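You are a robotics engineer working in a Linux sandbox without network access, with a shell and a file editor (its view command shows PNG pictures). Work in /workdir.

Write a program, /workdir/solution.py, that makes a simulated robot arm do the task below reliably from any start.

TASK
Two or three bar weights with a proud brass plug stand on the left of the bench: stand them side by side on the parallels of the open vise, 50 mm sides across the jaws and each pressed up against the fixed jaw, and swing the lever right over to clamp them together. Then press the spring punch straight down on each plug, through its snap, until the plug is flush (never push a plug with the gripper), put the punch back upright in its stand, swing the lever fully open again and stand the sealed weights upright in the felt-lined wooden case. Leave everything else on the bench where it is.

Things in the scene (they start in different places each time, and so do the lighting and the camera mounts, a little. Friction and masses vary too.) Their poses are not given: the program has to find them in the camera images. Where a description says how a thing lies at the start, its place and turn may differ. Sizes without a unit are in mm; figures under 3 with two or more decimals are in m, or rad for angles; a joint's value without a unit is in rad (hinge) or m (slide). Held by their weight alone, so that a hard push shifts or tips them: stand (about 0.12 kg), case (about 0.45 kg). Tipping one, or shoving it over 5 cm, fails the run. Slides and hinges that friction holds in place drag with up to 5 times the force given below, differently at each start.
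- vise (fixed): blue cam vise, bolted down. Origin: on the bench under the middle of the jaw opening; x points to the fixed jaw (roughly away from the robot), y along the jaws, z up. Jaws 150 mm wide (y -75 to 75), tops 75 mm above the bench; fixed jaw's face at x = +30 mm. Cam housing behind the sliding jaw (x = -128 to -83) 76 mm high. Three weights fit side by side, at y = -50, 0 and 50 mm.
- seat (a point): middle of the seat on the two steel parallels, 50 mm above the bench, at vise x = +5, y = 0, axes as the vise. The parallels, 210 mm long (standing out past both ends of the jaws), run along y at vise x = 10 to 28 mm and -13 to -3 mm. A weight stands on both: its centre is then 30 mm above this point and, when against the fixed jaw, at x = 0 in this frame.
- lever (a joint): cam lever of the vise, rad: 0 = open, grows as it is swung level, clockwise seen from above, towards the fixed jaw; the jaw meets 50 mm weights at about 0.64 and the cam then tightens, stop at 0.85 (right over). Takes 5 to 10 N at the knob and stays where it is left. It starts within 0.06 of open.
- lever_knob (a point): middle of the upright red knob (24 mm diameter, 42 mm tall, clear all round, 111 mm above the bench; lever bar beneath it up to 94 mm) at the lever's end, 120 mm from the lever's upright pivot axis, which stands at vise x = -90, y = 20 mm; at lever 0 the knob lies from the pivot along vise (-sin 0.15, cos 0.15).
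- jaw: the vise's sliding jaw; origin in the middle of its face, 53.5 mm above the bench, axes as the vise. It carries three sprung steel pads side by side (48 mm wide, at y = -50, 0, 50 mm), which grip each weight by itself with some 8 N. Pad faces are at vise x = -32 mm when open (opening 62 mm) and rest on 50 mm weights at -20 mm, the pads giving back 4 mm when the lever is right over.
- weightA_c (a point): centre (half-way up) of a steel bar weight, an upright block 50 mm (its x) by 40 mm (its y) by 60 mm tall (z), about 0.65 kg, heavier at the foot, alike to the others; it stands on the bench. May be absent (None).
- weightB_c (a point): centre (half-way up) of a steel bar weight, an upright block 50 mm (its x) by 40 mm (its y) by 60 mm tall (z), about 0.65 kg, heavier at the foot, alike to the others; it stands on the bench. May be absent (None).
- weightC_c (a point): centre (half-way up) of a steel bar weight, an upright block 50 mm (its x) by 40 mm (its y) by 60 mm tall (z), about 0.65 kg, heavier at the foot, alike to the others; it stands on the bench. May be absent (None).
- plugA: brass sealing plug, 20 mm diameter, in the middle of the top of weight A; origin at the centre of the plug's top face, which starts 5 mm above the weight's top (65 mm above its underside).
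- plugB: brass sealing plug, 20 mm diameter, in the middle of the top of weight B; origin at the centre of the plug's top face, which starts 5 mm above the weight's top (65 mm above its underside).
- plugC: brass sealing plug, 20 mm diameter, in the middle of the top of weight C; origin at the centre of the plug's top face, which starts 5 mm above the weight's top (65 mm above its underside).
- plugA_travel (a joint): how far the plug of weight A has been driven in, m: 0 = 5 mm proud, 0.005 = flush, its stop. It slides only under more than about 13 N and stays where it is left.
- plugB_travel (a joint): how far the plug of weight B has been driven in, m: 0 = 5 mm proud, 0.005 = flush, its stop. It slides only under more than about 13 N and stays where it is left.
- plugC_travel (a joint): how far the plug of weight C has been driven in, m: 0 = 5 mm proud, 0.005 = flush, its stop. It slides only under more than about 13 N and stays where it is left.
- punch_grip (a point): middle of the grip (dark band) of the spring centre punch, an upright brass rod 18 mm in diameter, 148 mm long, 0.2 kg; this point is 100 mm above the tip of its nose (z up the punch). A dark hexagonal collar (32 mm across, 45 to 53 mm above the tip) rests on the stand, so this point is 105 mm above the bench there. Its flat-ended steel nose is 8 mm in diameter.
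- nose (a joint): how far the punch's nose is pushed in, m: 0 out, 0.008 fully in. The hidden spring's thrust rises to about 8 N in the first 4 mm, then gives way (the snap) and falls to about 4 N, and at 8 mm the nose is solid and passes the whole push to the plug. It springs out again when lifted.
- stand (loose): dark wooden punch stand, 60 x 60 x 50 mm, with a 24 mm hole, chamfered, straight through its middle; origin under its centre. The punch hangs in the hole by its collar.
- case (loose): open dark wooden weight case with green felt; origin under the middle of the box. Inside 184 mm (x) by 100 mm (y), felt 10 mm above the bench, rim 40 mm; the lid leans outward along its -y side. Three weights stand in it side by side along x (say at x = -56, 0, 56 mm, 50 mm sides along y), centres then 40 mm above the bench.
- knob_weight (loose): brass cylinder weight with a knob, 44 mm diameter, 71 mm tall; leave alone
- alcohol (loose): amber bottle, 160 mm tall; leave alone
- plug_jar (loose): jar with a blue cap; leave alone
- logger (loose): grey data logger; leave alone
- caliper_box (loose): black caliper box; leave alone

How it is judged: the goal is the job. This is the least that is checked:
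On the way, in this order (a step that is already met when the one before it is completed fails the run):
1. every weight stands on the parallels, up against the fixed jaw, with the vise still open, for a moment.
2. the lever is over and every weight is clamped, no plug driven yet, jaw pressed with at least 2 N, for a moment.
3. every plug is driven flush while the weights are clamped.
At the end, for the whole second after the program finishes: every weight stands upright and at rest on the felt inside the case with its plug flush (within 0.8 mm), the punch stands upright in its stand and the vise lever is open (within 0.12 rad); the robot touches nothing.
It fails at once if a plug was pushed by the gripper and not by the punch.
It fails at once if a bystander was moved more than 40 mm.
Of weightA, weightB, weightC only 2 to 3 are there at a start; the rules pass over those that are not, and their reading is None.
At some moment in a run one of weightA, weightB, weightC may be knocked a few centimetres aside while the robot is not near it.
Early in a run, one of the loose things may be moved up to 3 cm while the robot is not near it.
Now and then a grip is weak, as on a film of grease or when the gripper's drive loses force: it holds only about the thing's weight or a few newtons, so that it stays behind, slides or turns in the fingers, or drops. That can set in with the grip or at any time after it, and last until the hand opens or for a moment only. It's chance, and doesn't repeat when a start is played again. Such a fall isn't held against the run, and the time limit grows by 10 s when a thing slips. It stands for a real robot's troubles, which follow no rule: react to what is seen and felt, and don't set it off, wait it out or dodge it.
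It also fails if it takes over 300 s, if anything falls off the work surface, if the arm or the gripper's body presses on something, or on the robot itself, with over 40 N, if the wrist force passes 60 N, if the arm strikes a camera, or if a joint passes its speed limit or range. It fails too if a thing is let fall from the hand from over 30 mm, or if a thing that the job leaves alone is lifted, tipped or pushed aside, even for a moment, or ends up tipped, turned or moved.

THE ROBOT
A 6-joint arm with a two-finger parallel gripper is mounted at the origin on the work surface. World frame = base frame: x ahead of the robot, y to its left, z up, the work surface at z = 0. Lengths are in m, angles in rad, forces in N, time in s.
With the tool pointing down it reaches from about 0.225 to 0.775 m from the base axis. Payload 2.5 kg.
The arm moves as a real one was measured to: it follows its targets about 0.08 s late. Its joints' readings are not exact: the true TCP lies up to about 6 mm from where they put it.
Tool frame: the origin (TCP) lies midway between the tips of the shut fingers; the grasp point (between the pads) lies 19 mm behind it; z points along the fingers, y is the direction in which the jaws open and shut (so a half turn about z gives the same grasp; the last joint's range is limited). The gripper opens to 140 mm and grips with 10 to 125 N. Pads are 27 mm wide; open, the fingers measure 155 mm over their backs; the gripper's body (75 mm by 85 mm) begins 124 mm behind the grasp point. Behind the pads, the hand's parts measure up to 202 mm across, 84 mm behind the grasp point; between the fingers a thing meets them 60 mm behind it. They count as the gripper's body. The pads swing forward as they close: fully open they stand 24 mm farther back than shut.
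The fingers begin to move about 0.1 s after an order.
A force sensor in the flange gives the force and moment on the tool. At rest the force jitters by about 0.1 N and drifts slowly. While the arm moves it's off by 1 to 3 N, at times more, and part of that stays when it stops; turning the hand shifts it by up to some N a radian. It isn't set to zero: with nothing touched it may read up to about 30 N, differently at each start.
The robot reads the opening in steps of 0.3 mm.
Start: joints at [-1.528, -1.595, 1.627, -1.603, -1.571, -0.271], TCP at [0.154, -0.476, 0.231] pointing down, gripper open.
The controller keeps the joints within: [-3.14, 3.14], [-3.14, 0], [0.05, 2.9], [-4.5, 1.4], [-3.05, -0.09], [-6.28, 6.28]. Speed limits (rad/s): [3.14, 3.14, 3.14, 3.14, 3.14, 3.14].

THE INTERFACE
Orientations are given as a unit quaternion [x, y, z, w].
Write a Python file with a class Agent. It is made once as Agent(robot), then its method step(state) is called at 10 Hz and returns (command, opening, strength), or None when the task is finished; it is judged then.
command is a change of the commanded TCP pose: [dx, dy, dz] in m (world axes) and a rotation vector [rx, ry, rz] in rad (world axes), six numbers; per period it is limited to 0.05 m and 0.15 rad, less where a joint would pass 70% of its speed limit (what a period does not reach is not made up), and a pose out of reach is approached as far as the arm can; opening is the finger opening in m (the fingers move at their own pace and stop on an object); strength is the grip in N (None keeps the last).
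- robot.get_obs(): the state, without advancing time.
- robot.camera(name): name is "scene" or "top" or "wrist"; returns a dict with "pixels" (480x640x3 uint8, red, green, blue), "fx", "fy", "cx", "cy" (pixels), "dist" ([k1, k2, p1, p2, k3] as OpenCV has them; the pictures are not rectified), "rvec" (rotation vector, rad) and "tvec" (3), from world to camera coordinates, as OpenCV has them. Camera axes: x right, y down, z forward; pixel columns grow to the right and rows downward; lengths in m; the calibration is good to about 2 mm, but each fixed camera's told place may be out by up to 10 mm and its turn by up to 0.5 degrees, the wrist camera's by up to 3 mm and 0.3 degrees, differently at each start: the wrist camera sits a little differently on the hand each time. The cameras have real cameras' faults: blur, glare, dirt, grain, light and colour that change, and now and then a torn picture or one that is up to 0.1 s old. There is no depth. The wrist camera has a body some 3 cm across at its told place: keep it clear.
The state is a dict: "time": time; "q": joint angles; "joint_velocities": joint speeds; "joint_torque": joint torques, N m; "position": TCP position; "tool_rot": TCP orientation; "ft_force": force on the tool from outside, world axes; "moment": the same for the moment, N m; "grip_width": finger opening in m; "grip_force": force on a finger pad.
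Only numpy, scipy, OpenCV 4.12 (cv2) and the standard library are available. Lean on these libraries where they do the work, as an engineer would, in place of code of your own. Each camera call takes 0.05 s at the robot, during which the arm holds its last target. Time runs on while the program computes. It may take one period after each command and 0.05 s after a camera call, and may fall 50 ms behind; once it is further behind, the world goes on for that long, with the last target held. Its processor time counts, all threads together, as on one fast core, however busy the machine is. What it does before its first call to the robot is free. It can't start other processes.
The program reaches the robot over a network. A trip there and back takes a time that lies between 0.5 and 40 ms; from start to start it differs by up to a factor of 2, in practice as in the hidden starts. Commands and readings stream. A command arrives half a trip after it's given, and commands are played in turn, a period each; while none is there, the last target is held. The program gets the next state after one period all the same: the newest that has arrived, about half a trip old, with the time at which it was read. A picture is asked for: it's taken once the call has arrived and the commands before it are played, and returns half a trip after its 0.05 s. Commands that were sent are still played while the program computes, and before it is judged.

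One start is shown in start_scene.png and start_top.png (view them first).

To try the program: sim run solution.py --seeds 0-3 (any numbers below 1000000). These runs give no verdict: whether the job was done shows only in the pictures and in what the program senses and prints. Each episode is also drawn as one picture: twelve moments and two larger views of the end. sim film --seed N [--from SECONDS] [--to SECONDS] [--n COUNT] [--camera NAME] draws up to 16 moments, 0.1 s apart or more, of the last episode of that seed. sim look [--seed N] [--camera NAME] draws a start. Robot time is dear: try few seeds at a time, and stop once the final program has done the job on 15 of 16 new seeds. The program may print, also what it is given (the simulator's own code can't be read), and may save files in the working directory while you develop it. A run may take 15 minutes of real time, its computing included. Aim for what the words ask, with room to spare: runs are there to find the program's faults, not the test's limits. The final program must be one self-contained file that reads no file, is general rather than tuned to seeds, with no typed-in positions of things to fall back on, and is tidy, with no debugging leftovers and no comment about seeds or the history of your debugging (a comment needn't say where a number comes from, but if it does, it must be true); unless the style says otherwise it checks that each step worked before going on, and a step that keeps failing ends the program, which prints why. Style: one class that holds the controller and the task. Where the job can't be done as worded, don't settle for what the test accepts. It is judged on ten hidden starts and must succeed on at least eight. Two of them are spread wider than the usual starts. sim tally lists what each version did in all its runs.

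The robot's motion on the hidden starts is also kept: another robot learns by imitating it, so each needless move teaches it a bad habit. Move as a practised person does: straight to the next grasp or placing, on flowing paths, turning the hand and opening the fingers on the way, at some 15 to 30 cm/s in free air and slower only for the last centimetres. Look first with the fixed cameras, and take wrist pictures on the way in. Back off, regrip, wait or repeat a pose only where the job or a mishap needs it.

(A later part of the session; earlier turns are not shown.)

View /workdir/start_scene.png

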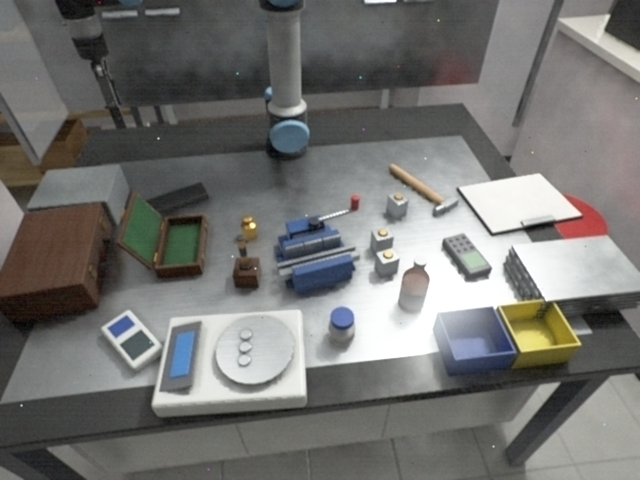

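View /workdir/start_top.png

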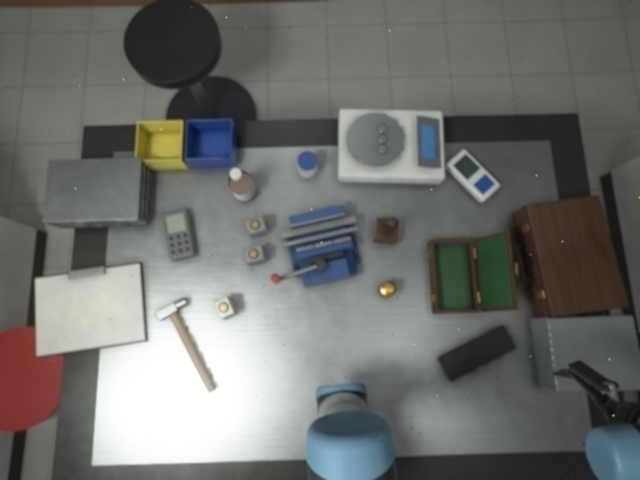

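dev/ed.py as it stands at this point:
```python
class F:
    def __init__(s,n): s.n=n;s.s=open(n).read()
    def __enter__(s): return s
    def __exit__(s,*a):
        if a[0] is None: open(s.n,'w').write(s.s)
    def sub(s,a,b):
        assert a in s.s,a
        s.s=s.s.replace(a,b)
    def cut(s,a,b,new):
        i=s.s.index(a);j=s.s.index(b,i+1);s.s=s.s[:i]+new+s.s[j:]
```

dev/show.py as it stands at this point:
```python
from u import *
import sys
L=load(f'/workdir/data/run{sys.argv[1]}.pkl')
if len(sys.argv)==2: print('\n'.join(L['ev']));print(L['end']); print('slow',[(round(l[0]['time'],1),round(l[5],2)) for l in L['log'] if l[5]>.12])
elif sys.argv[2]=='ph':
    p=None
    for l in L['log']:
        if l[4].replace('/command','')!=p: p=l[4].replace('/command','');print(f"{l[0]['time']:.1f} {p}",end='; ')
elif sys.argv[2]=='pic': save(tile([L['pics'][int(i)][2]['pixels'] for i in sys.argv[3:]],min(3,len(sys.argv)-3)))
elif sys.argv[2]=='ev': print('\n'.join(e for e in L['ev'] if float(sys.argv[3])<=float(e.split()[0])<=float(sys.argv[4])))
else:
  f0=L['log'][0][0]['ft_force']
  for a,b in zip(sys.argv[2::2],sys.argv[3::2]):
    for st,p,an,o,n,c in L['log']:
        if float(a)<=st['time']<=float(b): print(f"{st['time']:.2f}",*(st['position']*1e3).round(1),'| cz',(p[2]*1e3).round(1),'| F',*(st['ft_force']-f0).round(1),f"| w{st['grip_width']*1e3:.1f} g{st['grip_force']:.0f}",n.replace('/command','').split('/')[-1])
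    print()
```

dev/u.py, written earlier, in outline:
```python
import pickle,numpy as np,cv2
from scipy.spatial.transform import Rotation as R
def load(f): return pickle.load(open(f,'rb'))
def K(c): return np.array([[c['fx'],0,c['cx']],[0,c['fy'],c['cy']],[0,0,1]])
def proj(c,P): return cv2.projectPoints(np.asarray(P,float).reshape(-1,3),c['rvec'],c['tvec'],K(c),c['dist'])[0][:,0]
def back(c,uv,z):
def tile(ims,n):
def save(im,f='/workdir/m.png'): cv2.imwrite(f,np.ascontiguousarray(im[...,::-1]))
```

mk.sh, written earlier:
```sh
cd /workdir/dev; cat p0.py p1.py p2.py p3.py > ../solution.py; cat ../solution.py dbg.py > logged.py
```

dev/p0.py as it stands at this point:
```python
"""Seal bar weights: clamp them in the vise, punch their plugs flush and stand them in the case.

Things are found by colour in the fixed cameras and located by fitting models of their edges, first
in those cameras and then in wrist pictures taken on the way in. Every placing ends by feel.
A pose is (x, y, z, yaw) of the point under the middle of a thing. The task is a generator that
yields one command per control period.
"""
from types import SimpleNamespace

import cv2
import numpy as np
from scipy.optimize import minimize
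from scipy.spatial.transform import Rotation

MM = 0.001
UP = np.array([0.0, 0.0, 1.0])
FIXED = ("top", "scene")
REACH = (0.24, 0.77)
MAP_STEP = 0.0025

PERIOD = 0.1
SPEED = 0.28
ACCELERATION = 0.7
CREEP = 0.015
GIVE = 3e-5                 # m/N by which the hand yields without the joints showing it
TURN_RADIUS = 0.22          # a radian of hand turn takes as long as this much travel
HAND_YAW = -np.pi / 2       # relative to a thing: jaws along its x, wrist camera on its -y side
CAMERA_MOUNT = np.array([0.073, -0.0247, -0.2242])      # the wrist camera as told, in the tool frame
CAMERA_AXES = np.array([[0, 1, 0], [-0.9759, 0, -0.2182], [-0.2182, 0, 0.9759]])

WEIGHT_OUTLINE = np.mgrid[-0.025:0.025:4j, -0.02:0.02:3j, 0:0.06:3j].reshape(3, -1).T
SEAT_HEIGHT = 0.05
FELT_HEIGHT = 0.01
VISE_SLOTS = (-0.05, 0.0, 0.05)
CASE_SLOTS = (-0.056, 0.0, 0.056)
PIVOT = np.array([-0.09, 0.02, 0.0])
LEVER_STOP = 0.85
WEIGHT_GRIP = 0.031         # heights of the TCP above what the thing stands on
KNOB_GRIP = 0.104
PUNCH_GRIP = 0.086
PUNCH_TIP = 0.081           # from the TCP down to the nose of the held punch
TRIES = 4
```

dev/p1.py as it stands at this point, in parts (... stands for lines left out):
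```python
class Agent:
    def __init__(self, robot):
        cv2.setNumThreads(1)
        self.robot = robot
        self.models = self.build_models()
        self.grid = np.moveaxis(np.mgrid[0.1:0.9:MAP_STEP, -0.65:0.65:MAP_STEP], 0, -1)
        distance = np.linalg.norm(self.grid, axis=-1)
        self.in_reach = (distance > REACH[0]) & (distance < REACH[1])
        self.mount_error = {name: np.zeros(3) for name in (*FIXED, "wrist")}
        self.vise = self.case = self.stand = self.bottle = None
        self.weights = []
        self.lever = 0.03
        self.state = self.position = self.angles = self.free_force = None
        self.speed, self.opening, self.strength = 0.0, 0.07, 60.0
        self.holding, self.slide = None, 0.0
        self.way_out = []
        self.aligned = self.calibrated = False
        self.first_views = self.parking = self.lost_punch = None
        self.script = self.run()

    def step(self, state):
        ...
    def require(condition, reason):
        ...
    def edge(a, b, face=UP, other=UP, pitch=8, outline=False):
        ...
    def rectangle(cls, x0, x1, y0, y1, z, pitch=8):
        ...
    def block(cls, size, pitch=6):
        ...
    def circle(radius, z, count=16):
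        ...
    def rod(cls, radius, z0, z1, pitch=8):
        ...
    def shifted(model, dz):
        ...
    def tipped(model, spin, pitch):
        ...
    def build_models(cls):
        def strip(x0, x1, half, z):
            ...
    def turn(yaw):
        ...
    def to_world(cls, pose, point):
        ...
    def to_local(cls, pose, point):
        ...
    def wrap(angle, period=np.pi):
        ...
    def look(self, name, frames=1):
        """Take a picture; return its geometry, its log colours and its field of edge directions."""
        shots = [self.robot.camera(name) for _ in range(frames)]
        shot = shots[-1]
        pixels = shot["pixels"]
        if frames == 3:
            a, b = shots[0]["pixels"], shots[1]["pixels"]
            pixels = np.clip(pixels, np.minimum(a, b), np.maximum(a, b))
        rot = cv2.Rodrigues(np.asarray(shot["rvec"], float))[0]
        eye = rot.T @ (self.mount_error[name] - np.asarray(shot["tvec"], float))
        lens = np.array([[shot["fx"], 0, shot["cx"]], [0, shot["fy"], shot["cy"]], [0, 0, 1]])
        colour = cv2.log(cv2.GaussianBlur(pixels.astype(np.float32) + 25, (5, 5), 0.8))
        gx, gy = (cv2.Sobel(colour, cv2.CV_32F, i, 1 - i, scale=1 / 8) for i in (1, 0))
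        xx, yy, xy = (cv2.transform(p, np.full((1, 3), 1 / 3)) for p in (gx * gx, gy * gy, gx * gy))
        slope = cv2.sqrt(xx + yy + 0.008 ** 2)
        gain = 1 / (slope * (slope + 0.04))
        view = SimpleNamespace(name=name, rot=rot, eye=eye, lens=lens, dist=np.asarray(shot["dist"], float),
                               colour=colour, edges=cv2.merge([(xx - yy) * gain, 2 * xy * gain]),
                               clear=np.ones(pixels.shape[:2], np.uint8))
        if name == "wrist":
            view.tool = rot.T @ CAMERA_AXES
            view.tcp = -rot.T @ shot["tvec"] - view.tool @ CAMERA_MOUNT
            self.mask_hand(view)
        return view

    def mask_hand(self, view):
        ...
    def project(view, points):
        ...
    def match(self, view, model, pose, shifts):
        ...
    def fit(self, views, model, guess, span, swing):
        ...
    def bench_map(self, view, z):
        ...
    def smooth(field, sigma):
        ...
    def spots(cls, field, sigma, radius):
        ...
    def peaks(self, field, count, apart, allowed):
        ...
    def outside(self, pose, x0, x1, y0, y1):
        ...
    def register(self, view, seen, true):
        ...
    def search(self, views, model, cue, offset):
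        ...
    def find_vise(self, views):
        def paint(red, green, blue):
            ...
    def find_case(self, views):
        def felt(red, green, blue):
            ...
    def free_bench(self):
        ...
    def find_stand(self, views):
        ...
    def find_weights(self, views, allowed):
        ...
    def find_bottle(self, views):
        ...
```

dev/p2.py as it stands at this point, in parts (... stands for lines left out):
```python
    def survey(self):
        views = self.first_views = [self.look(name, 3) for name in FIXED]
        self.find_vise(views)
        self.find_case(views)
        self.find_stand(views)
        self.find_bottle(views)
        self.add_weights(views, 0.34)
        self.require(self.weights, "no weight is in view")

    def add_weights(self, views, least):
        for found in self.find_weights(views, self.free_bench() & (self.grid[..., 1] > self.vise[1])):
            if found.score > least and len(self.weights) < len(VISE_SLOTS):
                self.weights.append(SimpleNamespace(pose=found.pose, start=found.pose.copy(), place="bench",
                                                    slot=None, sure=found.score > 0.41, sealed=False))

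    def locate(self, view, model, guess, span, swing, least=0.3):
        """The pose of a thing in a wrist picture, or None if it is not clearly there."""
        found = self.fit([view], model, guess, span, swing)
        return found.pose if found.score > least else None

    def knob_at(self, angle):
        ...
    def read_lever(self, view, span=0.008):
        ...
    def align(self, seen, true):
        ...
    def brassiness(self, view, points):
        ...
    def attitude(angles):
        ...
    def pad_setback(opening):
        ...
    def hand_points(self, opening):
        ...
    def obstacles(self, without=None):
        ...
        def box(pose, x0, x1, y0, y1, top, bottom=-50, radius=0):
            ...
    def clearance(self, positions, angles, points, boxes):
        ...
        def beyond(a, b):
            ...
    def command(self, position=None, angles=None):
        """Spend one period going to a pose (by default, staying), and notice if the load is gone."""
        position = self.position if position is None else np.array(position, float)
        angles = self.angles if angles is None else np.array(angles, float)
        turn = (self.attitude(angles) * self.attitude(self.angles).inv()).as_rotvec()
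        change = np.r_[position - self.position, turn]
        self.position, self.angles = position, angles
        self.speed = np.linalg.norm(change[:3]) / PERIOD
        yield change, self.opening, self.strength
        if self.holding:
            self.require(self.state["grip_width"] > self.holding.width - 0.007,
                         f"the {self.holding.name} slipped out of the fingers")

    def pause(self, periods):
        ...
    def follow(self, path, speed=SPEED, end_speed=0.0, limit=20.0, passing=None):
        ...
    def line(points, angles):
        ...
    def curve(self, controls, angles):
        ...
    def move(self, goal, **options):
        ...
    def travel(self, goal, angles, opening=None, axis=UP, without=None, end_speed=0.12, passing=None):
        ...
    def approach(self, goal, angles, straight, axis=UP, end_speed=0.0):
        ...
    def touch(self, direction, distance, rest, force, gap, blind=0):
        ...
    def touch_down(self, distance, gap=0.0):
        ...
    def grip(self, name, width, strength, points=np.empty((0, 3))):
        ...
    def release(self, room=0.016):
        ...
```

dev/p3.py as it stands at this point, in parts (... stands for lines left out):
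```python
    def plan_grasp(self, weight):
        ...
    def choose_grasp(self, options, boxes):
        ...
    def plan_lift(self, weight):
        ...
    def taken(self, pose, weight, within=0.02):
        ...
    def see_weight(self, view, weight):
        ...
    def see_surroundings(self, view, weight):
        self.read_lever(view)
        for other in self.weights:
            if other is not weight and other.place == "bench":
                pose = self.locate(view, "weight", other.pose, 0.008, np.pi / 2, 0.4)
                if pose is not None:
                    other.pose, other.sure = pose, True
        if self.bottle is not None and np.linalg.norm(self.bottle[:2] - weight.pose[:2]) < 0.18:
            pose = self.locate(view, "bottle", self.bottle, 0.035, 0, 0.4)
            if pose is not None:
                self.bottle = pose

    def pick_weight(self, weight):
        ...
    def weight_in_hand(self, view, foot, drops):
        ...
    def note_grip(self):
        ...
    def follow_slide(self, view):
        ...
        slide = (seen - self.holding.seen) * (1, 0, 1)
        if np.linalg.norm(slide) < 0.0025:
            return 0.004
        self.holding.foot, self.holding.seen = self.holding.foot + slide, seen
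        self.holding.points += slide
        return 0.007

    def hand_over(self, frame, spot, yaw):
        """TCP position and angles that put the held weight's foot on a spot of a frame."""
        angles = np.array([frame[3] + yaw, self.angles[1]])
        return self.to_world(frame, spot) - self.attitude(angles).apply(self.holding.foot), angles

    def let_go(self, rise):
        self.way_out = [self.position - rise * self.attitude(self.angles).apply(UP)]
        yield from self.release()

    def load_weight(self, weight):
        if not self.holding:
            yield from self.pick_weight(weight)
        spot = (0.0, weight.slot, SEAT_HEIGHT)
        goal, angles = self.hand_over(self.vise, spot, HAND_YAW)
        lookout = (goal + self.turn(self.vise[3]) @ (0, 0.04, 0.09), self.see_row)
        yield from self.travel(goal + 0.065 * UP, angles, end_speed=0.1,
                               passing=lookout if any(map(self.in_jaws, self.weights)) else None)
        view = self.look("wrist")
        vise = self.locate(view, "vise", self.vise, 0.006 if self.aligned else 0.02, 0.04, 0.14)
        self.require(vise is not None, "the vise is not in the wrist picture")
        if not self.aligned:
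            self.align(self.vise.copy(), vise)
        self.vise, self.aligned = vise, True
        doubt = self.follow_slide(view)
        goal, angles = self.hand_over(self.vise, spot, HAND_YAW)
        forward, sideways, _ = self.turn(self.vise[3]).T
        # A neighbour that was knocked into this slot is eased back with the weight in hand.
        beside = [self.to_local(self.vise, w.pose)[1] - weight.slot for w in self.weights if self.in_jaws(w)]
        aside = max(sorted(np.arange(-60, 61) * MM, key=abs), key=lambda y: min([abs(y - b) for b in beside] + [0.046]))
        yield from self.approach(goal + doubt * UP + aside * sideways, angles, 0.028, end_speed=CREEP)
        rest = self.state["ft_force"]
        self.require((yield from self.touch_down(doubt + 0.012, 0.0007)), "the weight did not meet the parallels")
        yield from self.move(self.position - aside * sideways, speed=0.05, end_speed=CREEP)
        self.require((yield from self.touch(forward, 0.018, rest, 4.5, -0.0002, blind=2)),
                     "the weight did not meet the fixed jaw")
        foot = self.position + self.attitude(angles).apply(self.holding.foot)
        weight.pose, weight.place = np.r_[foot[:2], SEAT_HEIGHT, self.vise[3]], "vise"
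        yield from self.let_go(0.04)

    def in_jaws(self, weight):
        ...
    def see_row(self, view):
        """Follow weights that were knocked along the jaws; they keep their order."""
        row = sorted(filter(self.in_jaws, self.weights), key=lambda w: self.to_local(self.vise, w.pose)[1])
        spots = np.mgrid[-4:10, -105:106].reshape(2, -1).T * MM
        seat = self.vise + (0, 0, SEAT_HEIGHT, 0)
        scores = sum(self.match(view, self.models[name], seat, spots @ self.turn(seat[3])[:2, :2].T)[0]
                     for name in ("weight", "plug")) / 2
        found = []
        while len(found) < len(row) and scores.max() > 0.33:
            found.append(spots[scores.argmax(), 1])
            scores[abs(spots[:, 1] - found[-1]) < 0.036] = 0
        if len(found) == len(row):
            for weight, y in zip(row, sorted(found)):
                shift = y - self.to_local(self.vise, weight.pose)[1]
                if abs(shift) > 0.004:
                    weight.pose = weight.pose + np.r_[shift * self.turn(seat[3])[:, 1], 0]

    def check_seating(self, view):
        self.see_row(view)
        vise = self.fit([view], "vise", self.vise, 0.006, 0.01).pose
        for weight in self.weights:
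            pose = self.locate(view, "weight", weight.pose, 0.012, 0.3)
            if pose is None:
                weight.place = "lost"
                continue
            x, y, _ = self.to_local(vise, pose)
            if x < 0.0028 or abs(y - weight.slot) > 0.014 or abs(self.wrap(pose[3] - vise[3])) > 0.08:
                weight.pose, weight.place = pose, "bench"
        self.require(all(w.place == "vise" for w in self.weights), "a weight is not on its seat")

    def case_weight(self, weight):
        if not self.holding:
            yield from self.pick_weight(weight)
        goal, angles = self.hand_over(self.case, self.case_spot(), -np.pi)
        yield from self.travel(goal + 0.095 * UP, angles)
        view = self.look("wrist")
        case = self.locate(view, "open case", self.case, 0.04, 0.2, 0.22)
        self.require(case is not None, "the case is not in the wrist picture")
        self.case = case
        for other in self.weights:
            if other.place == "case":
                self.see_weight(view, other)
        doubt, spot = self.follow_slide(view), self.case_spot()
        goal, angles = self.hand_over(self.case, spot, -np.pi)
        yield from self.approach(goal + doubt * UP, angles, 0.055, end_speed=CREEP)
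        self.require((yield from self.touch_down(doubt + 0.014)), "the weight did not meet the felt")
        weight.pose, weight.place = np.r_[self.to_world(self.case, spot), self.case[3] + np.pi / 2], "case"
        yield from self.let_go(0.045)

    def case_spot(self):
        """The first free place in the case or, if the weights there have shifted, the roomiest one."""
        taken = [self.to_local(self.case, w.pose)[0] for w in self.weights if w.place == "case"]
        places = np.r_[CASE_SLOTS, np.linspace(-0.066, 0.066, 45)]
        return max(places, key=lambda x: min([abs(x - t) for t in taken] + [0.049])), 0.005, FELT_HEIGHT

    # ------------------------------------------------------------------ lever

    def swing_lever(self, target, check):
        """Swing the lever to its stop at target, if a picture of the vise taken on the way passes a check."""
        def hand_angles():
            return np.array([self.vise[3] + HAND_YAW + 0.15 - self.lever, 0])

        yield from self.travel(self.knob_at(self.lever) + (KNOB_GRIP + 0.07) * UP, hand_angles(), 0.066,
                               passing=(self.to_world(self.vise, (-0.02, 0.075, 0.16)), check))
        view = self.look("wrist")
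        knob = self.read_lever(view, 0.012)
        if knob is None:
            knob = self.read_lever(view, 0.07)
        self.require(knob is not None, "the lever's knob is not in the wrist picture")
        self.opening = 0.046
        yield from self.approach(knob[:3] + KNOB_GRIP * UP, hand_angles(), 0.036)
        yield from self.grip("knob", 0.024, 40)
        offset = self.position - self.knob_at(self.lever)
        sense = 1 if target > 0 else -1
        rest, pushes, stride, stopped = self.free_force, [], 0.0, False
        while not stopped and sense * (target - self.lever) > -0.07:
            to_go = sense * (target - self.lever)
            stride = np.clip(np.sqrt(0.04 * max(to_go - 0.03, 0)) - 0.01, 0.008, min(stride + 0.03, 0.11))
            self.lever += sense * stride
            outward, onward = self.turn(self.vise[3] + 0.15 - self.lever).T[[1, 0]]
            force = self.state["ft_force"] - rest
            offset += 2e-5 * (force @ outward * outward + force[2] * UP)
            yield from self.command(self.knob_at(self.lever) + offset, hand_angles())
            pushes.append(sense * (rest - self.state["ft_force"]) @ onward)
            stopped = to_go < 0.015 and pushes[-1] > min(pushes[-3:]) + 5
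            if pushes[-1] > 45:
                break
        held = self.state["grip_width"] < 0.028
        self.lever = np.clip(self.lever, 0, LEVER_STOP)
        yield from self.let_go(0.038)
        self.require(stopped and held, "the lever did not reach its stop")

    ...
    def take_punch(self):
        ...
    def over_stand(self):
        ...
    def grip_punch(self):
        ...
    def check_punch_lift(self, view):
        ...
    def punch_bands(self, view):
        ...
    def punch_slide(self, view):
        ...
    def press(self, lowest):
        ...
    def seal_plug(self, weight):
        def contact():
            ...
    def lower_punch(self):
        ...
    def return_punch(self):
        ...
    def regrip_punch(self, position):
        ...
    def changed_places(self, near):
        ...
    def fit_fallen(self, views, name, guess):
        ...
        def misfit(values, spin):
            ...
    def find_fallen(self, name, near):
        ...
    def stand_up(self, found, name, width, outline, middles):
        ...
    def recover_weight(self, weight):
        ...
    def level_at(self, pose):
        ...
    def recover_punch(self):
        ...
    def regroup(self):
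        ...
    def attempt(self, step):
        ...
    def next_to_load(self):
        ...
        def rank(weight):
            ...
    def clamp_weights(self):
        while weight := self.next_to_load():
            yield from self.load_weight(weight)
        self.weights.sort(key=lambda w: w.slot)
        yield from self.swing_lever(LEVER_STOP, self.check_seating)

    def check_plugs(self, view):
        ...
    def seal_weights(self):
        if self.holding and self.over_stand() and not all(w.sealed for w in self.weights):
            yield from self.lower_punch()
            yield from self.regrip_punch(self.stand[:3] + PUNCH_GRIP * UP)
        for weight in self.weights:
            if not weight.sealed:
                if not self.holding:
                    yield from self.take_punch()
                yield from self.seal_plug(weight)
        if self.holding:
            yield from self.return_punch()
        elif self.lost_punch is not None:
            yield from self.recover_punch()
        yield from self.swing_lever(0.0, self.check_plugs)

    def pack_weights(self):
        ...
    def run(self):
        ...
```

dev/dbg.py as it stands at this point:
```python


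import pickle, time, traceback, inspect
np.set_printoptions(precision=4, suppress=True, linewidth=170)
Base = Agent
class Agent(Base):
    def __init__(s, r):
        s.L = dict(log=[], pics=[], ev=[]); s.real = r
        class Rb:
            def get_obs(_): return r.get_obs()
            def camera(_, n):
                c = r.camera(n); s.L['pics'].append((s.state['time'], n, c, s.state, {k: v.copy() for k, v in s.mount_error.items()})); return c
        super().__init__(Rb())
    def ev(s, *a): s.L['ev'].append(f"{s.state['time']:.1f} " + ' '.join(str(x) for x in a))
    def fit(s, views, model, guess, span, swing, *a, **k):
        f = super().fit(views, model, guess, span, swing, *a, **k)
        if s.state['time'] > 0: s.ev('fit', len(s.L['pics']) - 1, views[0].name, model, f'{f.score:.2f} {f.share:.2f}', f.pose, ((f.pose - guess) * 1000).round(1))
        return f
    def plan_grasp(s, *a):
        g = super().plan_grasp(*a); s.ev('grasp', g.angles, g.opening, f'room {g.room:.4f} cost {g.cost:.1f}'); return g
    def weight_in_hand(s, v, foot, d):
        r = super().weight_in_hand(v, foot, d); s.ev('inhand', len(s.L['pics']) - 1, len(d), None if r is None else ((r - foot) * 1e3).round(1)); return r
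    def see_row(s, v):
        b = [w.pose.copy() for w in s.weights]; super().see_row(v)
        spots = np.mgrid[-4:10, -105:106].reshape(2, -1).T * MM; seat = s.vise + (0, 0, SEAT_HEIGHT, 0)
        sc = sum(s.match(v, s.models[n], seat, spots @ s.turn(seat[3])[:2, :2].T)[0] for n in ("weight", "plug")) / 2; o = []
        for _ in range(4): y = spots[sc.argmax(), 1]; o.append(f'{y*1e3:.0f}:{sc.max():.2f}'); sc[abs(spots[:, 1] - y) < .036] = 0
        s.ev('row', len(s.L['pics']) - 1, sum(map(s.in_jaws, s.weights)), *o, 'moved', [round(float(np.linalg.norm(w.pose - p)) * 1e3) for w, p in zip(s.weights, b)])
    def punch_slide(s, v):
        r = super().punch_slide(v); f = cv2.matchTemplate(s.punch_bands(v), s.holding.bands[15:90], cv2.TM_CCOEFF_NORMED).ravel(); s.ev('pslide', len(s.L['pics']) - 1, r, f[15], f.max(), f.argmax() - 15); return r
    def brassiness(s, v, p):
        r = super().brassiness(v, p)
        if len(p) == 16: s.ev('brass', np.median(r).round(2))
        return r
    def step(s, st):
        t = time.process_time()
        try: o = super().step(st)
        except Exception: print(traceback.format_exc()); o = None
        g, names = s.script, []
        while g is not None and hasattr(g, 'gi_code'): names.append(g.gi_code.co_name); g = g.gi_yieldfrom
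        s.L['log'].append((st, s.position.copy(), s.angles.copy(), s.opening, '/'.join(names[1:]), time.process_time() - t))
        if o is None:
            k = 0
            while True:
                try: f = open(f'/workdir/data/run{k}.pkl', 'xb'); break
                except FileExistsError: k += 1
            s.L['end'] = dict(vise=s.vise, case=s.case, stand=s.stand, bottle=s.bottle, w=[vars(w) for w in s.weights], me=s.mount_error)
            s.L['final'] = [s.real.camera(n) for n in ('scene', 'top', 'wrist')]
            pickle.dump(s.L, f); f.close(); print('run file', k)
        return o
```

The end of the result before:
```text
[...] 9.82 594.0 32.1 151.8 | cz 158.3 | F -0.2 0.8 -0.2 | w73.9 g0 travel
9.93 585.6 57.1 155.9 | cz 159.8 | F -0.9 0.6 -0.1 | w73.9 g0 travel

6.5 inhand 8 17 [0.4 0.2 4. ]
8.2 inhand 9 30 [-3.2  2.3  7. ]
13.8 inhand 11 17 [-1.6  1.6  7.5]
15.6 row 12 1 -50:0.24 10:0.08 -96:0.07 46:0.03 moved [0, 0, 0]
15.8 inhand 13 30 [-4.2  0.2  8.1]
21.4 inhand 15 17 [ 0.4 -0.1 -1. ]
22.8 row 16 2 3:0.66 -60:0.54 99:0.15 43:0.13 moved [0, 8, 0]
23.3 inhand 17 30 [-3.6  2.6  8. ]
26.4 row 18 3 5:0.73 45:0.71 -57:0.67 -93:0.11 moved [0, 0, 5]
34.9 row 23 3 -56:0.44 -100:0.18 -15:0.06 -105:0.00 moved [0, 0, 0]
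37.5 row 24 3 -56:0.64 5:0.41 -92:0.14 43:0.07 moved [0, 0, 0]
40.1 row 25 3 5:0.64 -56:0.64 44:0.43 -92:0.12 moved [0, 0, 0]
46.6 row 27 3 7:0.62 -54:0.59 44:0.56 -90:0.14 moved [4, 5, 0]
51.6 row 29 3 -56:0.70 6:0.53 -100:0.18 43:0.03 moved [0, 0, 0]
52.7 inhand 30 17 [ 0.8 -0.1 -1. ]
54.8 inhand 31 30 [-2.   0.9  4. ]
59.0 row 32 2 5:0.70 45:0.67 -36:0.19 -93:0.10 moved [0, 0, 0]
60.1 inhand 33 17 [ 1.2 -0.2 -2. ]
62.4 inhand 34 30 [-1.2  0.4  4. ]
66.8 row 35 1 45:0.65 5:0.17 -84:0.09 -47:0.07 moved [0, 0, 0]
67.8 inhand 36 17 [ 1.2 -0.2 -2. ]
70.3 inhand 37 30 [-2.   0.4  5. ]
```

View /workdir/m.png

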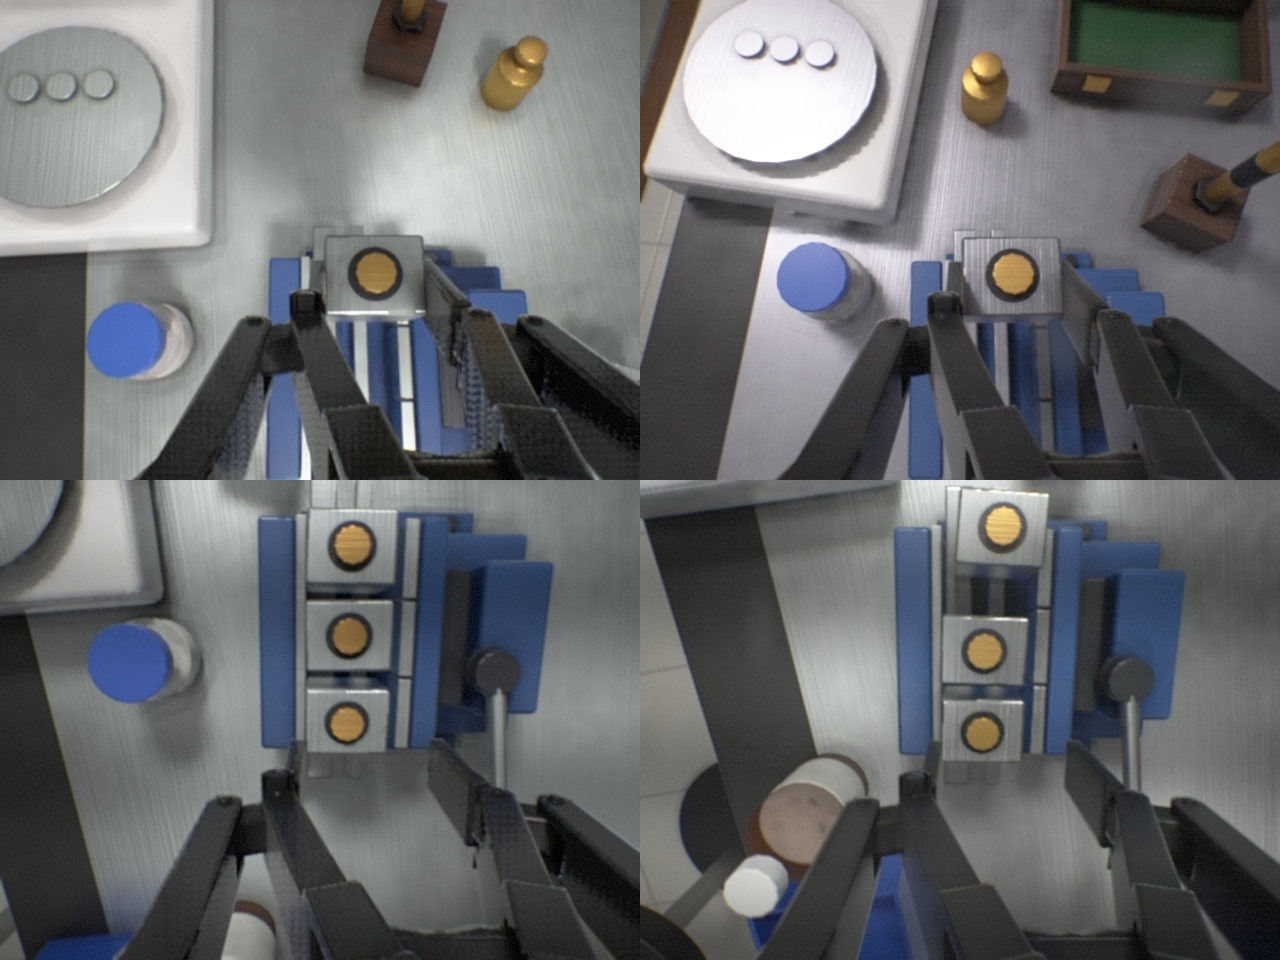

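```bash
cd /workdir/dev; python3 - <<'E'
from ed import F
with F('p0.py') as f:
    f.sub("TRIES = 4","TRIES = 5")
    f.sub("\nWEIGHT_OUTLINE","PICTURE_LAG = 0.014         # by which a wrist picture taken on the move trails its told pose\n\nWEIGHT_OUTLINE")
with F('p1.py') as f:
    f.sub("            self.mask_hand(view)\n","            view.eye, view.tcp = (p - PICTURE_LAG * self.velocities[0] for p in (view.eye, view.tcp))\n            self.mask_hand(view)\n")
    f.sub("        self.holding, self.slide","        self.velocities = [np.zeros(3)] * 2\n        self.holding, self.slide")
    f.sub("        self.weights = []\n","        self.weights, self.long_shots = [], []\n")
with F('p2.py') as f:
    f.sub("        self.speed = np.linalg.norm(change[:3]) / PERIOD\n","        self.velocities = [self.velocities[1], change[:3] / PERIOD]\n        self.speed = np.linalg.norm(self.velocities[1])\n")
    f.cut("        self.add_weights(views","    def locate",'''        for found in self.find_weights(views, self.free_bench() & (self.grid[..., 1] > self.vise[1] - 0.03)):
            if found.score > 0.34:
                self.add_weight(found.pose, found.score > 0.41)
            else:
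                self.long_shots.append(found.pose)
        self.require(self.weights, "no weight is in view")

    def add_weight(self, pose, sure):
        if len(self.weights) < len(VISE_SLOTS) and not self.taken(pose, None, 0.035):
            self.weights.append(SimpleNamespace(pose=pose, start=pose.copy(), place="bench", origin=None,
                                                slot=None, sure=sure, sealed=False))

''')
with F('p3.py') as f:
    f.sub("        if self.bottle is not None and np",'''        for guess in self.long_shots[:2 * (len(VISE_SLOTS) - len(self.weights))]:
            pose = self.locate(view, "weight", guess, 0.008, np.pi / 2, 0.45)
            if pose is not None:
                self.add_weight(pose, False)
        if self.bottle is not None and np''')
    f.cut("    def weight_in_hand","    def hand_over",'''    def plug_in_hand(self, view, drops, span):
        """Where the held weight's plug ring shows in the tool frame, tried at several drops, or None."""
        foot = view.tcp + view.tool @ self.holding.foot
        best = max((self.fit([view], "plug", np.r_[foot - drop * UP, 0], span, 0) for drop in drops),
                   key=lambda f: f.score)
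        return (best.pose[:3] + 0.06 * UP - view.tcp) @ view.tool if best.score > 0.45 else None

    def note_grip(self):
        """Note where the gripped weight shows. It lies midway between the fingers, which also
        gives the wrist camera's sideways error."""
        seen = self.plug_in_hand(self.look("wrist"), [0], 0.007)
        if seen is not None and not self.calibrated:
            self.mount_error["wrist"] -= CAMERA_AXES[:, 1] * seen[1]
            seen[1], self.calibrated = 0, True
        self.holding.seen = seen

    def doubt(self, view):
        """From how high to feel for the support, as the held weight may have slid since it was gripped."""
        seen = self.plug_in_hand(view, (0, 0.01, 0.02), 0.006)
        if seen is None or self.holding.seen is None:
            return 0.026
        before, now = self.holding.seen - CAMERA_MOUNT, seen - CAMERA_MOUNT
        down = -UP @ view.tool
        across = np.cross((0, 1, 0), now) / np.linalg.norm(now)
        if abs(down @ across) < 0.2:        # seen from straight above, a slide shows only in the ring's size
            return 0.01 + max((now - before) @ down, 0)
        return 0.003 + min(1.2 * abs(before @ across / (down @ across)), 0.025)

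''')
    f.sub("self.follow_slide(view)","self.doubt(view)")
    f.cut("        lookout = (goal","        doubt = self","""        yield from self.travel(goal + 0.065 * UP, angles, end_speed=0.1,
                               passing=(goal + self.turn(self.vise[3]) @ (0, 0.06, 0.09), self.see_vise))
        view = self.look("wrist")
        self.see_vise(view)
""")
    f.sub("    def load_weight(",'''    def see_vise(self, view):
        found = self.fit([view], "vise", self.vise, 0.007 if self.aligned else 0.02, 0.04)
        if found.score > 0.22:
            if not self.aligned:
                self.align(self.vise.copy(), found.pose)
            self.vise, self.aligned = found.pose, True
        self.see_row(view)

    def load_weight(''')
    f.sub("        doubt = self.doubt(view)\n",'''        if not self.aligned:
            yield from self.travel(self.to_world(self.vise, (0, 0.08, 0.2)), angles, end_speed=0)
            self.see_vise(self.look("wrist"))
            raise RuntimeError("the vise was hidden on the way in")
        doubt = self.doubt(view)
''')
    f.cut("        if len(found) == len(row):","    def check_seating",'''        for weight, y in zip(row, sorted(found)):
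            shift = y - self.to_local(self.vise, weight.pose)[1]
            if abs(shift) > 0.005 and (len(found) == len(row) or abs(shift) < 0.038):
                weight.pose = weight.pose + np.r_[shift * self.turn(seat[3])[:, 1], 0]

''')
    f.sub("x < 0.0028 or abs(y - weight.slot) > 0.014","x < 0.0015 or abs(y - weight.slot) > 0.013")
    f.sub("def swing_lever(self, target, check)","def swing_lever(self, target, check, lookout)")
    f.sub("if a picture of the vise taken on the way passes a check","if a picture taken on the way, at vise y = lookout, passes a check")
    f.sub("(-0.02, 0.075, 0.16)","(0, lookout, 0.155)")
    f.sub("self.check_seating)","self.check_seating, self.weights[-1].slot + 0.02)")
    f.sub("self.check_plugs)","self.check_plugs, self.weights[-1].slot + 0.045)")
with F('dbg.py') as f:
    f.cut("    def weight_in_hand","    def see_row",'''    def doubt(s, v):
        n = len(s.L['ev']); r = super().doubt(v); del s.L['ev'][n:]; s.ev('doubt', round(r * 1e3, 1)); return r
    def fit_fallen(s, v, name, g):
        n = len(s.L['ev']); t = time.process_time(); r = super().fit_fallen(v, name, g); del s.L['ev'][n:]; s.ev('fallen', len(s.L['pics']) - 1, g, r, time.process_time() - t); return r
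    def choose_grasp(s, *a):
        g = super().choose_grasp(*a)
        if hasattr(g, 'side') or hasattr(g, 'place'): s.ev('choice', g)
        return g
''')
    f.sub("views[0].name, model,","views[0].name, model if isinstance(model, str) else '',")
open('drop.py','w').write('''
import json
Logged = Agent
class Agent(Logged):
    def __init__(s, r):
        super().__init__(r); k = 0
        while True:
            try: open(f'/workdir/data/claim{k}', 'x').close(); break
            except FileExistsError: k += 1
        s.plan = json.load(open('/workdir/dev/plan.json'))[k]; print('plan', s.plan); s.n = 0; s.h = None; s.left = None
    def step(s, st):
        if s.holding is not s.h:
            s.h = s.holding; s.p0 = st['position'].copy()
            if s.h and s.h.name == s.plan[0]: s.n += 1
        if s.h and s.h.name == s.plan[0] and s.n == s.plan[1] and s.left is None and np.linalg.norm((st['position'] - s.p0)[:2]) > s.plan[2]: s.left = 3; s.w = st['grip_width']; print('drop', st['time'], st['position'])
        o = super().step(st)
        if s.left and o: s.left -= 1; o = (o[0], s.w + .005, o[2])
        return o
''')
E
echo 'cat logged.py drop.py > dropping.py' >> mk.sh; sh mk.sh; echo '[["weight",1,0.04],["weight",4,0.15],["punch",1,0.04],["weight",3,0.2]]' > plan.json; cd ..; rm -f data/claim*; time sim run dev/dropping.py --seeds 13-16
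```

```text
seed 13: ran (150.83 s, 60.53 s of it while the program computed)
  peaks (forces smoothed over 0.04 s; joint_speed as a share of its limit): {'wrist_N': 22.73, 'joint_speed': 0.44}
  printed:
    plan ['weight', 3, 0.2]
    drop 22.3333 [0.5876 0.184  0.1879]
    23.0 s: the weight slipped out of the fingers
    Done: 3 weights sealed and in the case.
    run file 20
seed 14: ran (74.79 s, 0.7 s of it while the program computed)
  peaks (forces smoothed over 0.04 s; joint_speed as a share of its limit): {'wrist_N': 24.09, 'joint_speed': 0.43}
  printed:
    plan ['punch', 1, 0.04]
    8.7 s: the vise was hidden on the way in
    33.7 s: the punch slides in the fingers
    Done: 3 weights sealed and in the case.
    run file 19
seed 15: ran (89.06 s, 11.92 s of it while the program computed)
  peaks (forces smoothed over 0.04 s; joint_speed as a share of its limit): {'wrist_N': 23.86, 'joint_speed': 0.7}
  printed:
    plan ['weight', 1, 0.04]
    drop 6.35 [0.5038 0.2581 0.1525]
    6.8 s: the weight slipped out of the fingers
    Done: 2 weights sealed and in the case.
    run file 18
seed 16: ran (61.6 s, 0.81 s of it while the program computed)
  peaks (forces smoothed over 0.04 s; joint_speed as a share of its limit): {'wrist_N': 20.95, 'joint_speed': 0.5}
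  printed:
    plan ['weight', 4, 0.15]
    drop 50.5167 [ 0.6165 -0.0237  0.1461]
    51.0 s: the weight slipped out of the fingers
    Done: 2 weights sealed and in the case.
    run file 17
seed 13 drawn, picture: /workdir/pics/film_63_13.png
seed 14 drawn, picture: /workdir/pics/film_63_14.png
seed 15 drawn, picture: /workdir/pics/film_63_15.png
seed 16 drawn, picture: /workdir/pics/film_63_16.png
4 run

real	3m48.872s
user	0m0.028s
sys	0m0.008s
```

```bash
cd /workdir/dev; python3 show.py 20 ev 22 120 | grep -v -e knob -e ' grasp' | cut -c1-330| head -24; echo; python3 show.py 18 ev 6 45| grep -v -e knob -e ' grasp' | cut -c1-330|head -16; echo; python3 show.py 19 ev 4 10 | grep -e vise; for k in 17 18 19 20; do python3 show.py $k | grep doubt | tr '\n' ' '; echo; done; python3 show.py 17 | grep -e 'wrist vise' -e row; cd ..; sim film --seed 15 --from 6 --to 44 --n 16
```

```text
22.4 fit 17 wrist vise 0.41 0.95 [ 0.6393  0.101   0.     -0.0681] [ 0.9  3.4  0.  12.4]
22.4 row 17 2 -46:0.75 -3:0.73 -82:0.15 45:0.14 moved [0, 0, 0]
22.7 fit 18 wrist vise 0.39 0.92 [ 0.6391  0.1002  0.     -0.0799] [ -0.2  -0.7   0.  -11.8]
22.7 row 18 2 -8:0.77 -52:0.66 41:0.56 -95:0.07 moved [5, 0, 5]
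22.7 doubt 26.0
24.1 fit 19 wrist plug 0.74 1.00 [0.6386 0.0829 0.     0.    ] [ -4.4 -66.6   0.    0. ]
24.1 fit 19 wrist weight 0.50 1.00 [ 0.6434  0.0838  0.     -0.0604] [  4.8   1.    0.  -60.4]
24.1 fit 19 wrist plug 0.71 1.00 [0.6408 0.0824 0.01   0.    ] [ -2.3 -67.1   0.    0. ]
24.1 fit 19 wrist weight 0.58 1.00 [ 0.644   0.0847  0.01   -0.0412] [  3.2   2.3   0.  -41.2]
24.1 fit 19 wrist plug 0.77 1.00 [0.6445 0.089  0.05   0.    ] [  1.5 -60.5   0.    0. ]
24.1 fit 19 wrist weight 0.74 1.00 [ 0.6442  0.0895  0.05   -0.0477] [ -0.3   0.5   0.  -47.7]
34.1 fallen 28 [0.6425 0.1475 0.     0.    ] namespace(pose=array([0.645 , 0.1354, 0.0813, 0.0912]), score=np.float64(0.440226569638539), share=np.float64(0.9414414414414415), spin=0, pitch=np.float64(0.015250468170633495)) 69.522088006
95.0 row 29 3 -8:0.67 -50:0.64 85:0.53 -86:0.16 moved [0, 49, 0]
95.0 fit 29 wrist weight 0.59 0.65 [ 0.6523  0.1906  0.05   -0.5535] [   3.4    5.8    0.  -644.7]
95.0 fit 29 wrist bottle -0.00 0.07 [0.6737 0.2447 0.     0.    ] [-34.3 -27.9   0.    0. ]
95.9 row 30 3 -11:0.73 -53:0.67 86:0.52 48:0.27 moved [0, 5, 0]
95.9 fit 30 wrist weight 0.62 1.00 [ 0.6524  0.1917  0.05   -0.5337] [ 0.5  6.2  0.  19.8]
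95.9 fit 30 wrist bottle 0.30 0.27 [0.7011 0.2519 0.     0.    ] [ -6.8 -20.7   0.    0. ]
97.0 fit 31 wrist plug 0.78 0.78 [0.6491 0.1934 0.0505 0.    ] [-0.5 -0.1  0.   0. ]
97.7 fit 32 wrist vise 0.40 0.86 [ 0.6416  0.0998  0.     -0.0767] [ 2.5 -0.5  0.   3.1]
97.7 row 32 2 -9:0.74 -52:0.66 102:0.55 60:0.18 moved [0, 0, 0]
98.2 fit 33 wrist vise 0.42 0.90 [ 0.6409  0.0996  0.     -0.0784] [-0.7 -0.2  0.  -1.6]
98.2 row 33 2 -9:0.68 -51:0.68 70:0.19 32:0.14 moved [0, 0, 0]
98.2 doubt 5.6

8.0 fit 8 wrist plug 0.85 1.00 [0.5592 0.1411 0.     0.    ] [21.2  8.8  0.   0. ]
8.0 fit 8 wrist weight 0.61 1.00 [ 0.5598  0.1402  0.     -0.2822] [   0.6   -1.     0.  -282.2]
8.0 fit 8 wrist plug 0.85 1.00 [0.5593 0.1403 0.01   0.    ] [21.2  8.1  0.   0. ]
8.0 fit 8 wrist weight 0.54 1.00 [ 0.5597  0.1398  0.01   -0.2812] [   0.4   -0.6    0.  -281.2]
8.0 fit 8 wrist plug 0.60 1.00 [0.5217 0.138  0.05   0.    ] [-16.4   5.8   0.    0. ]
8.0 fit 8 wrist weight 0.19 1.00 [0.5211 0.1382 0.05   0.3987] [ -0.5   0.2   0.  398.7]
17.4 fallen 17 [0.5225 0.165  0.     0.    ] namespace(pose=array([ 0.5491,  0.1442,  0.0333, -1.8157]), score=np.float64(0.2784394199659601), share=np.float64(0.9597069597069597), spin=1.5707963267948966, pitch=np.float64(0.391463719459346)) 6.050633583
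25.9 fallen 20 [0.4775 0.3225 0.     0.    ] namespace(pose=array([0.4728, 0.2909, 0.0222, 1.4005]), score=np.float64(0.47386106509663345), share=np.float64(0.9222222222222222), spin=0, pitch=np.float64(1.5758993033541224)) 6.198006312
25.9 choice namespace(position=array([0.4728, 0.2909, 0.0222]), opening=0.07400000000000001, side=1, angles=array([-0.1703,  0.7879]), cost=np.float64(0.6804687499503526), axis=array([-0.6987,  0.1202,  0.7053]), room=np.float32(0.093859516))
34.4 choice namespace(position=array([0.4878, 0.3082, 0.03  ]), angles=array([-0.5236, -0.7879]), opening=0.066, place=array([0.4878, 0.3082, 0.03  ]), cost=np.float64(0.3532711987537551), axis=array([ 0.6139, -0.3545,  0.7053]), room=np.float32(0.019712837))
39.5 fit 21 wrist weight 0.53 1.00 [0.49   0.3084 0.     1.0737] [ 2.2  0.2  0.  26.5]
39.5 fit 21 wrist weight 0.30 0.91 [ 0.5582  0.1475  0.     -1.7866] [   -0.4    -6.5     0.  -1429.7]
39.5 fit 21 wrist weight 0.00 0.00 [ 0.2672  0.6228  0.     -3.189 ] [  -12.8   -12.8     0.  -1670.7]
39.5 fit 21 wrist weight 0.00 0.00 [ 0.676   0.0336  0.     -3.1715] [  -11.8   -11.8     0.  -1653.1]
40.9 fit 22 wrist plug 0.68 0.97 [0.4905 0.3087 0.0004 0.    ] [0.4 0.  0.  0. ]
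42.7 fit 23 wrist vise 0.61 0.74 [ 0.6012 -0.0175  0.     -0.1631] [-1.  -1.7  0.  16.3]

7.5 fit 8 wrist vise 0.13 0.23 [0.6506 0.102  0.     0.1124] [ 2.1  2.7  0.  -7.9]
7.7 fit 9 wrist vise 0.10 0.23 [0.6515 0.0993 0.     0.1203] [2.9 0.  0.  0. ]
8.7 fit 10 wrist vise 0.50 0.84 [0.6525 0.0999 0.     0.1381] [ 4.   0.6  0.  17.8]
9.5 fit 11 wrist vise 0.39 0.60 [0.6521 0.1024 0.     0.1303] [-0.4  2.5  0.  -7.8]
9.9 fit 12 wrist vise 0.10 0.24 [0.6488 0.0984 0.     0.1651] [-3.3 -4.   0.  34.8]
6.7 doubt 3.1 13.6 doubt 4.6 43.8 doubt 3.6 57.4 doubt 3.0 
43.1 doubt 5.4 49.4 doubt 10.0 78.0 doubt 3.9 85.1 doubt 3.5 
9.9 doubt 10.0 17.0 doubt 4.1 24.0 doubt 4.0 56.7 doubt 3.7 63.8 doubt 3.8 70.9 doubt 3.0 
7.4 doubt 10.0 14.0 doubt 3.2 22.7 doubt 26.0 98.2 doubt 5.6 130.9 doubt 3.6 138.7 doubt 9.8 146.9 doubt 3.7 
6.4 fit 8 wrist vise 0.35 0.49 [ 0.6852  0.1185  0.     -0.0385] [-3.5  1.5  0.  22.7]
6.4 row 8 0 -98:0.11 -52:0.07 -16:0.04 28:0.01 moved [0, 0]
6.7 fit 9 wrist vise 0.28 0.48 [ 0.685   0.1172  0.     -0.0281] [-0.2 -1.3  0.  10.4]
6.7 row 9 0 -23:0.18 -80:0.11 17:0.03 55:0.01 moved [0, 0]
13.2 fit 12 wrist vise 0.45 0.96 [ 0.6881  0.1195  0.     -0.0481] [  3.1   2.3   0.  -20. ]
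13.2 row 12 1 -50:0.71 -14:0.16 71:0.14 -86:0.11 moved [0, 0]
13.6 fit 13 wrist vise 0.38 0.68 [ 0.6877  0.118   0.     -0.0413] [-0.4 -1.4  0.   6.8]
13.6 row 13 1 -49:0.68 -8:0.17 -85:0.16 55:0.06 moved [0, 0]
16.1 row 14 2 0:0.68 -52:0.65 -89:0.12 37:0.11 moved [0, 0]
16.1 fit 14 wrist vise 0.49 0.72 [ 0.6898  0.116   0.     -0.0413] [ 2. -2.  0.  0.]
25.6 row 19 2 -52:0.56 -96:0.20 -11:0.06 -105:0.00 moved [0, 0]
28.3 row 20 2 -52:0.65 -2:0.52 -89:0.17 37:0.06 moved [0, 0]
35.0 row 22 2 -3:0.66 -54:0.63 -90:0.17 35:0.14 moved [0, 0]
40.0 row 24 2 -48:0.70 3:0.61 -90:0.15 42:0.04 moved [0, 0]
48.1 row 27 1 -1:0.71 -43:0.15 37:0.11 -97:0.08 moved [0, 0]
picture: /workdir/pics/part_0_15.png
```

View /workdir/pics/part_0_15.png

```bash
cd /workdir/dev; python3 -c "
from u import *
L=load('../data/run18.pkl')
for st,p,an,o,n,c in L['log']:
  if 31<st['time']<42 and round(st['time']*10)%5==0: print(round(st['time'],1),st['q'].round(2),abs(st['joint_velocities']).max().round(2),((st['position']-p)*1e3).round(1),an.round(2),n.split('/')[-3:])
st,p,an,*_=L['log'][-12];print(st['position']-p,(R.from_quat(st['tool_rot'])*R.from_euler('ZXY',[an[0],np.pi,an[1]]).inv()).as_rotvec())
"
```

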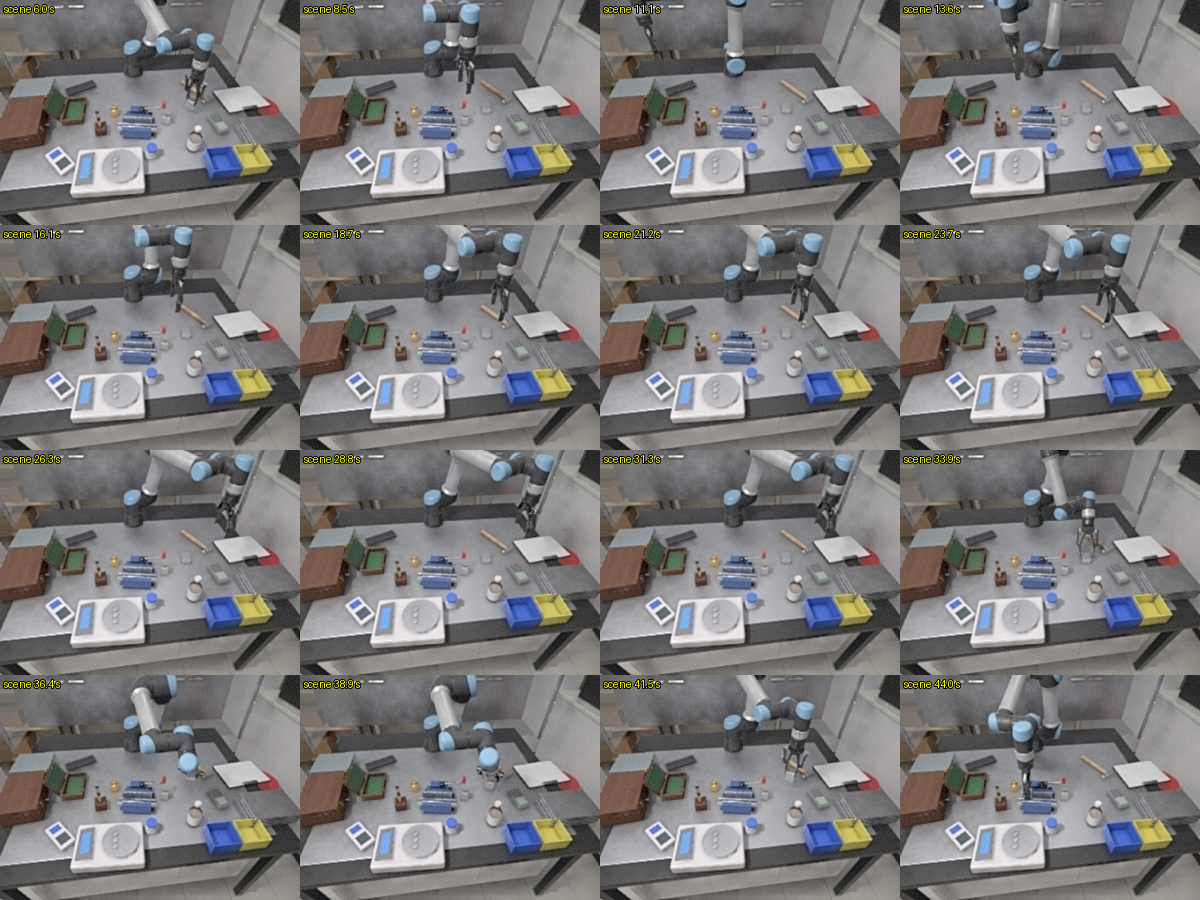

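```text
31.9 [ 0.58 -1.2   1.26 -1.62 -1.58  2.13] 0.28 [-0.3 11.7 -1.7] [-1.46  0.06] ['recover_weight', 'stand_up', 'travel']
32.0 [ 0.58 -1.2   1.24 -1.6  -1.6   2.09] 0.51 [-0.4 17.8  3.2] [-1.36  0.12] ['recover_weight', 'stand_up', 'travel']
33.0 [ 0.69 -1.39  1.83 -2.18 -2.1   1.23] 1.74 [ 0.  25.3 17.4] [-0.39  0.67] ['recover_weight', 'stand_up', 'travel']
33.0 [ 0.69 -1.43  1.96 -2.37 -2.13  1.09] 2.04 [ 0.2 24.5 18.7] [-0.29  0.72] ['recover_weight', 'stand_up', 'travel']
34.0 [ 0.62 -1.25  2.38 -3.31 -2.1   0.63] 0.16 [-0.   0.3  2.8] [-0.17  0.79] ['stand_up', 'grip', 'command']
34.0 [ 0.62 -1.24  2.38 -3.32 -2.1   0.63] 0.03 [-0.   0.3  0.3] [-0.17  0.79] ['stand_up', 'grip', 'command']
35.0 [ 0.61 -1.4   2.33 -3.07 -2.07  0.64] 1.15 [-1.9 -1.  -9. ] [-0.21  0.61] ['recover_weight', 'stand_up', 'travel']
35.0 [ 0.59 -1.44  2.28 -2.93 -2.03  0.66] 1.62 [-2.2 -1.4 -9.7] [-0.24  0.5 ] ['recover_weight', 'stand_up', 'travel']
36.0 [ 0.19 -1.18  1.44 -1.52 -1.36  0.59] 1.27 [-2.3 -2.2 -3.7] [-0.48 -0.6 ] ['recover_weight', 'stand_up', 'travel']
36.0 [ 0.15 -1.11  1.35 -1.39 -1.29  0.55] 1.21 [-2.  -1.9 -2.2] [-0.5  -0.69] ['recover_weight', 'stand_up', 'travel']
37.0 [ 0.08 -0.89  1.24 -1.22 -1.16  0.45] 0.21 [ 0.   0.2 11.7] [-0.52 -0.79] ['approach', 'follow', 'command']
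37.0 [ 0.08 -0.89  1.25 -1.24 -1.16  0.45] 0.11 [-0.1  0.2  4.9] [-0.52 -0.79] ['touch_down', 'touch', 'command']
38.0 [ 0.08 -0.87  1.27 -1.27 -1.16  0.45] 0.0 [ 0.   0.4 -0.1] [-0.52 -0.79] ['stand_up', 'release', 'command']
38.0 [ 0.08 -0.87  1.27 -1.27 -1.16  0.45] 0.0 [-1.9  1.5 -2.1] [-0.52 -0.79] ['load_weight', 'pick_weight', 'travel']
39.0 [ 0.09 -0.99  1.21 -1.26 -1.24  0.52] 1.02 [ 10.4  -5.8 -18.7] [-0.52 -0.4 ] ['load_weight', 'pick_weight', 'travel']
39.0 [ 0.12 -1.08  1.29 -1.37 -1.28  0.58] 1.11 [ 10.6  -5.8 -16. ] [-0.52 -0.27] ['load_weight', 'pick_weight', 'travel']
40.0 [ 0.33 -1.35  1.68 -1.9  -1.57  0.84] 0.4 [-1.   0.4 31.1] [-0.5  0. ] ['approach', 'follow', 'command']
40.5 [ 0.33 -1.28  1.79 -2.08 -1.57  0.83] 0.12 [-0.2  0.3  3.2] [-0.5  0. ] ['pick_weight', 'grip', 'command']
41.0 [ 0.33 -1.28  1.79 -2.08 -1.57  0.83] 0.08 [ -0.3   0.3 -12.8] [-0.5  0. ] ['clamp_weights', 'load_weight', 'travel']
41.5 [ 0.3  -1.36  1.68 -1.88 -1.57  0.85] 0.56 [ -9.1  32.9 -37.4] [-0.65  0.  ] ['clamp_weights', 'load_weight', 'travel']
[-0.0002  0.0008  0.0024] [ 0.0031 -0.0008 -0.0021]
```

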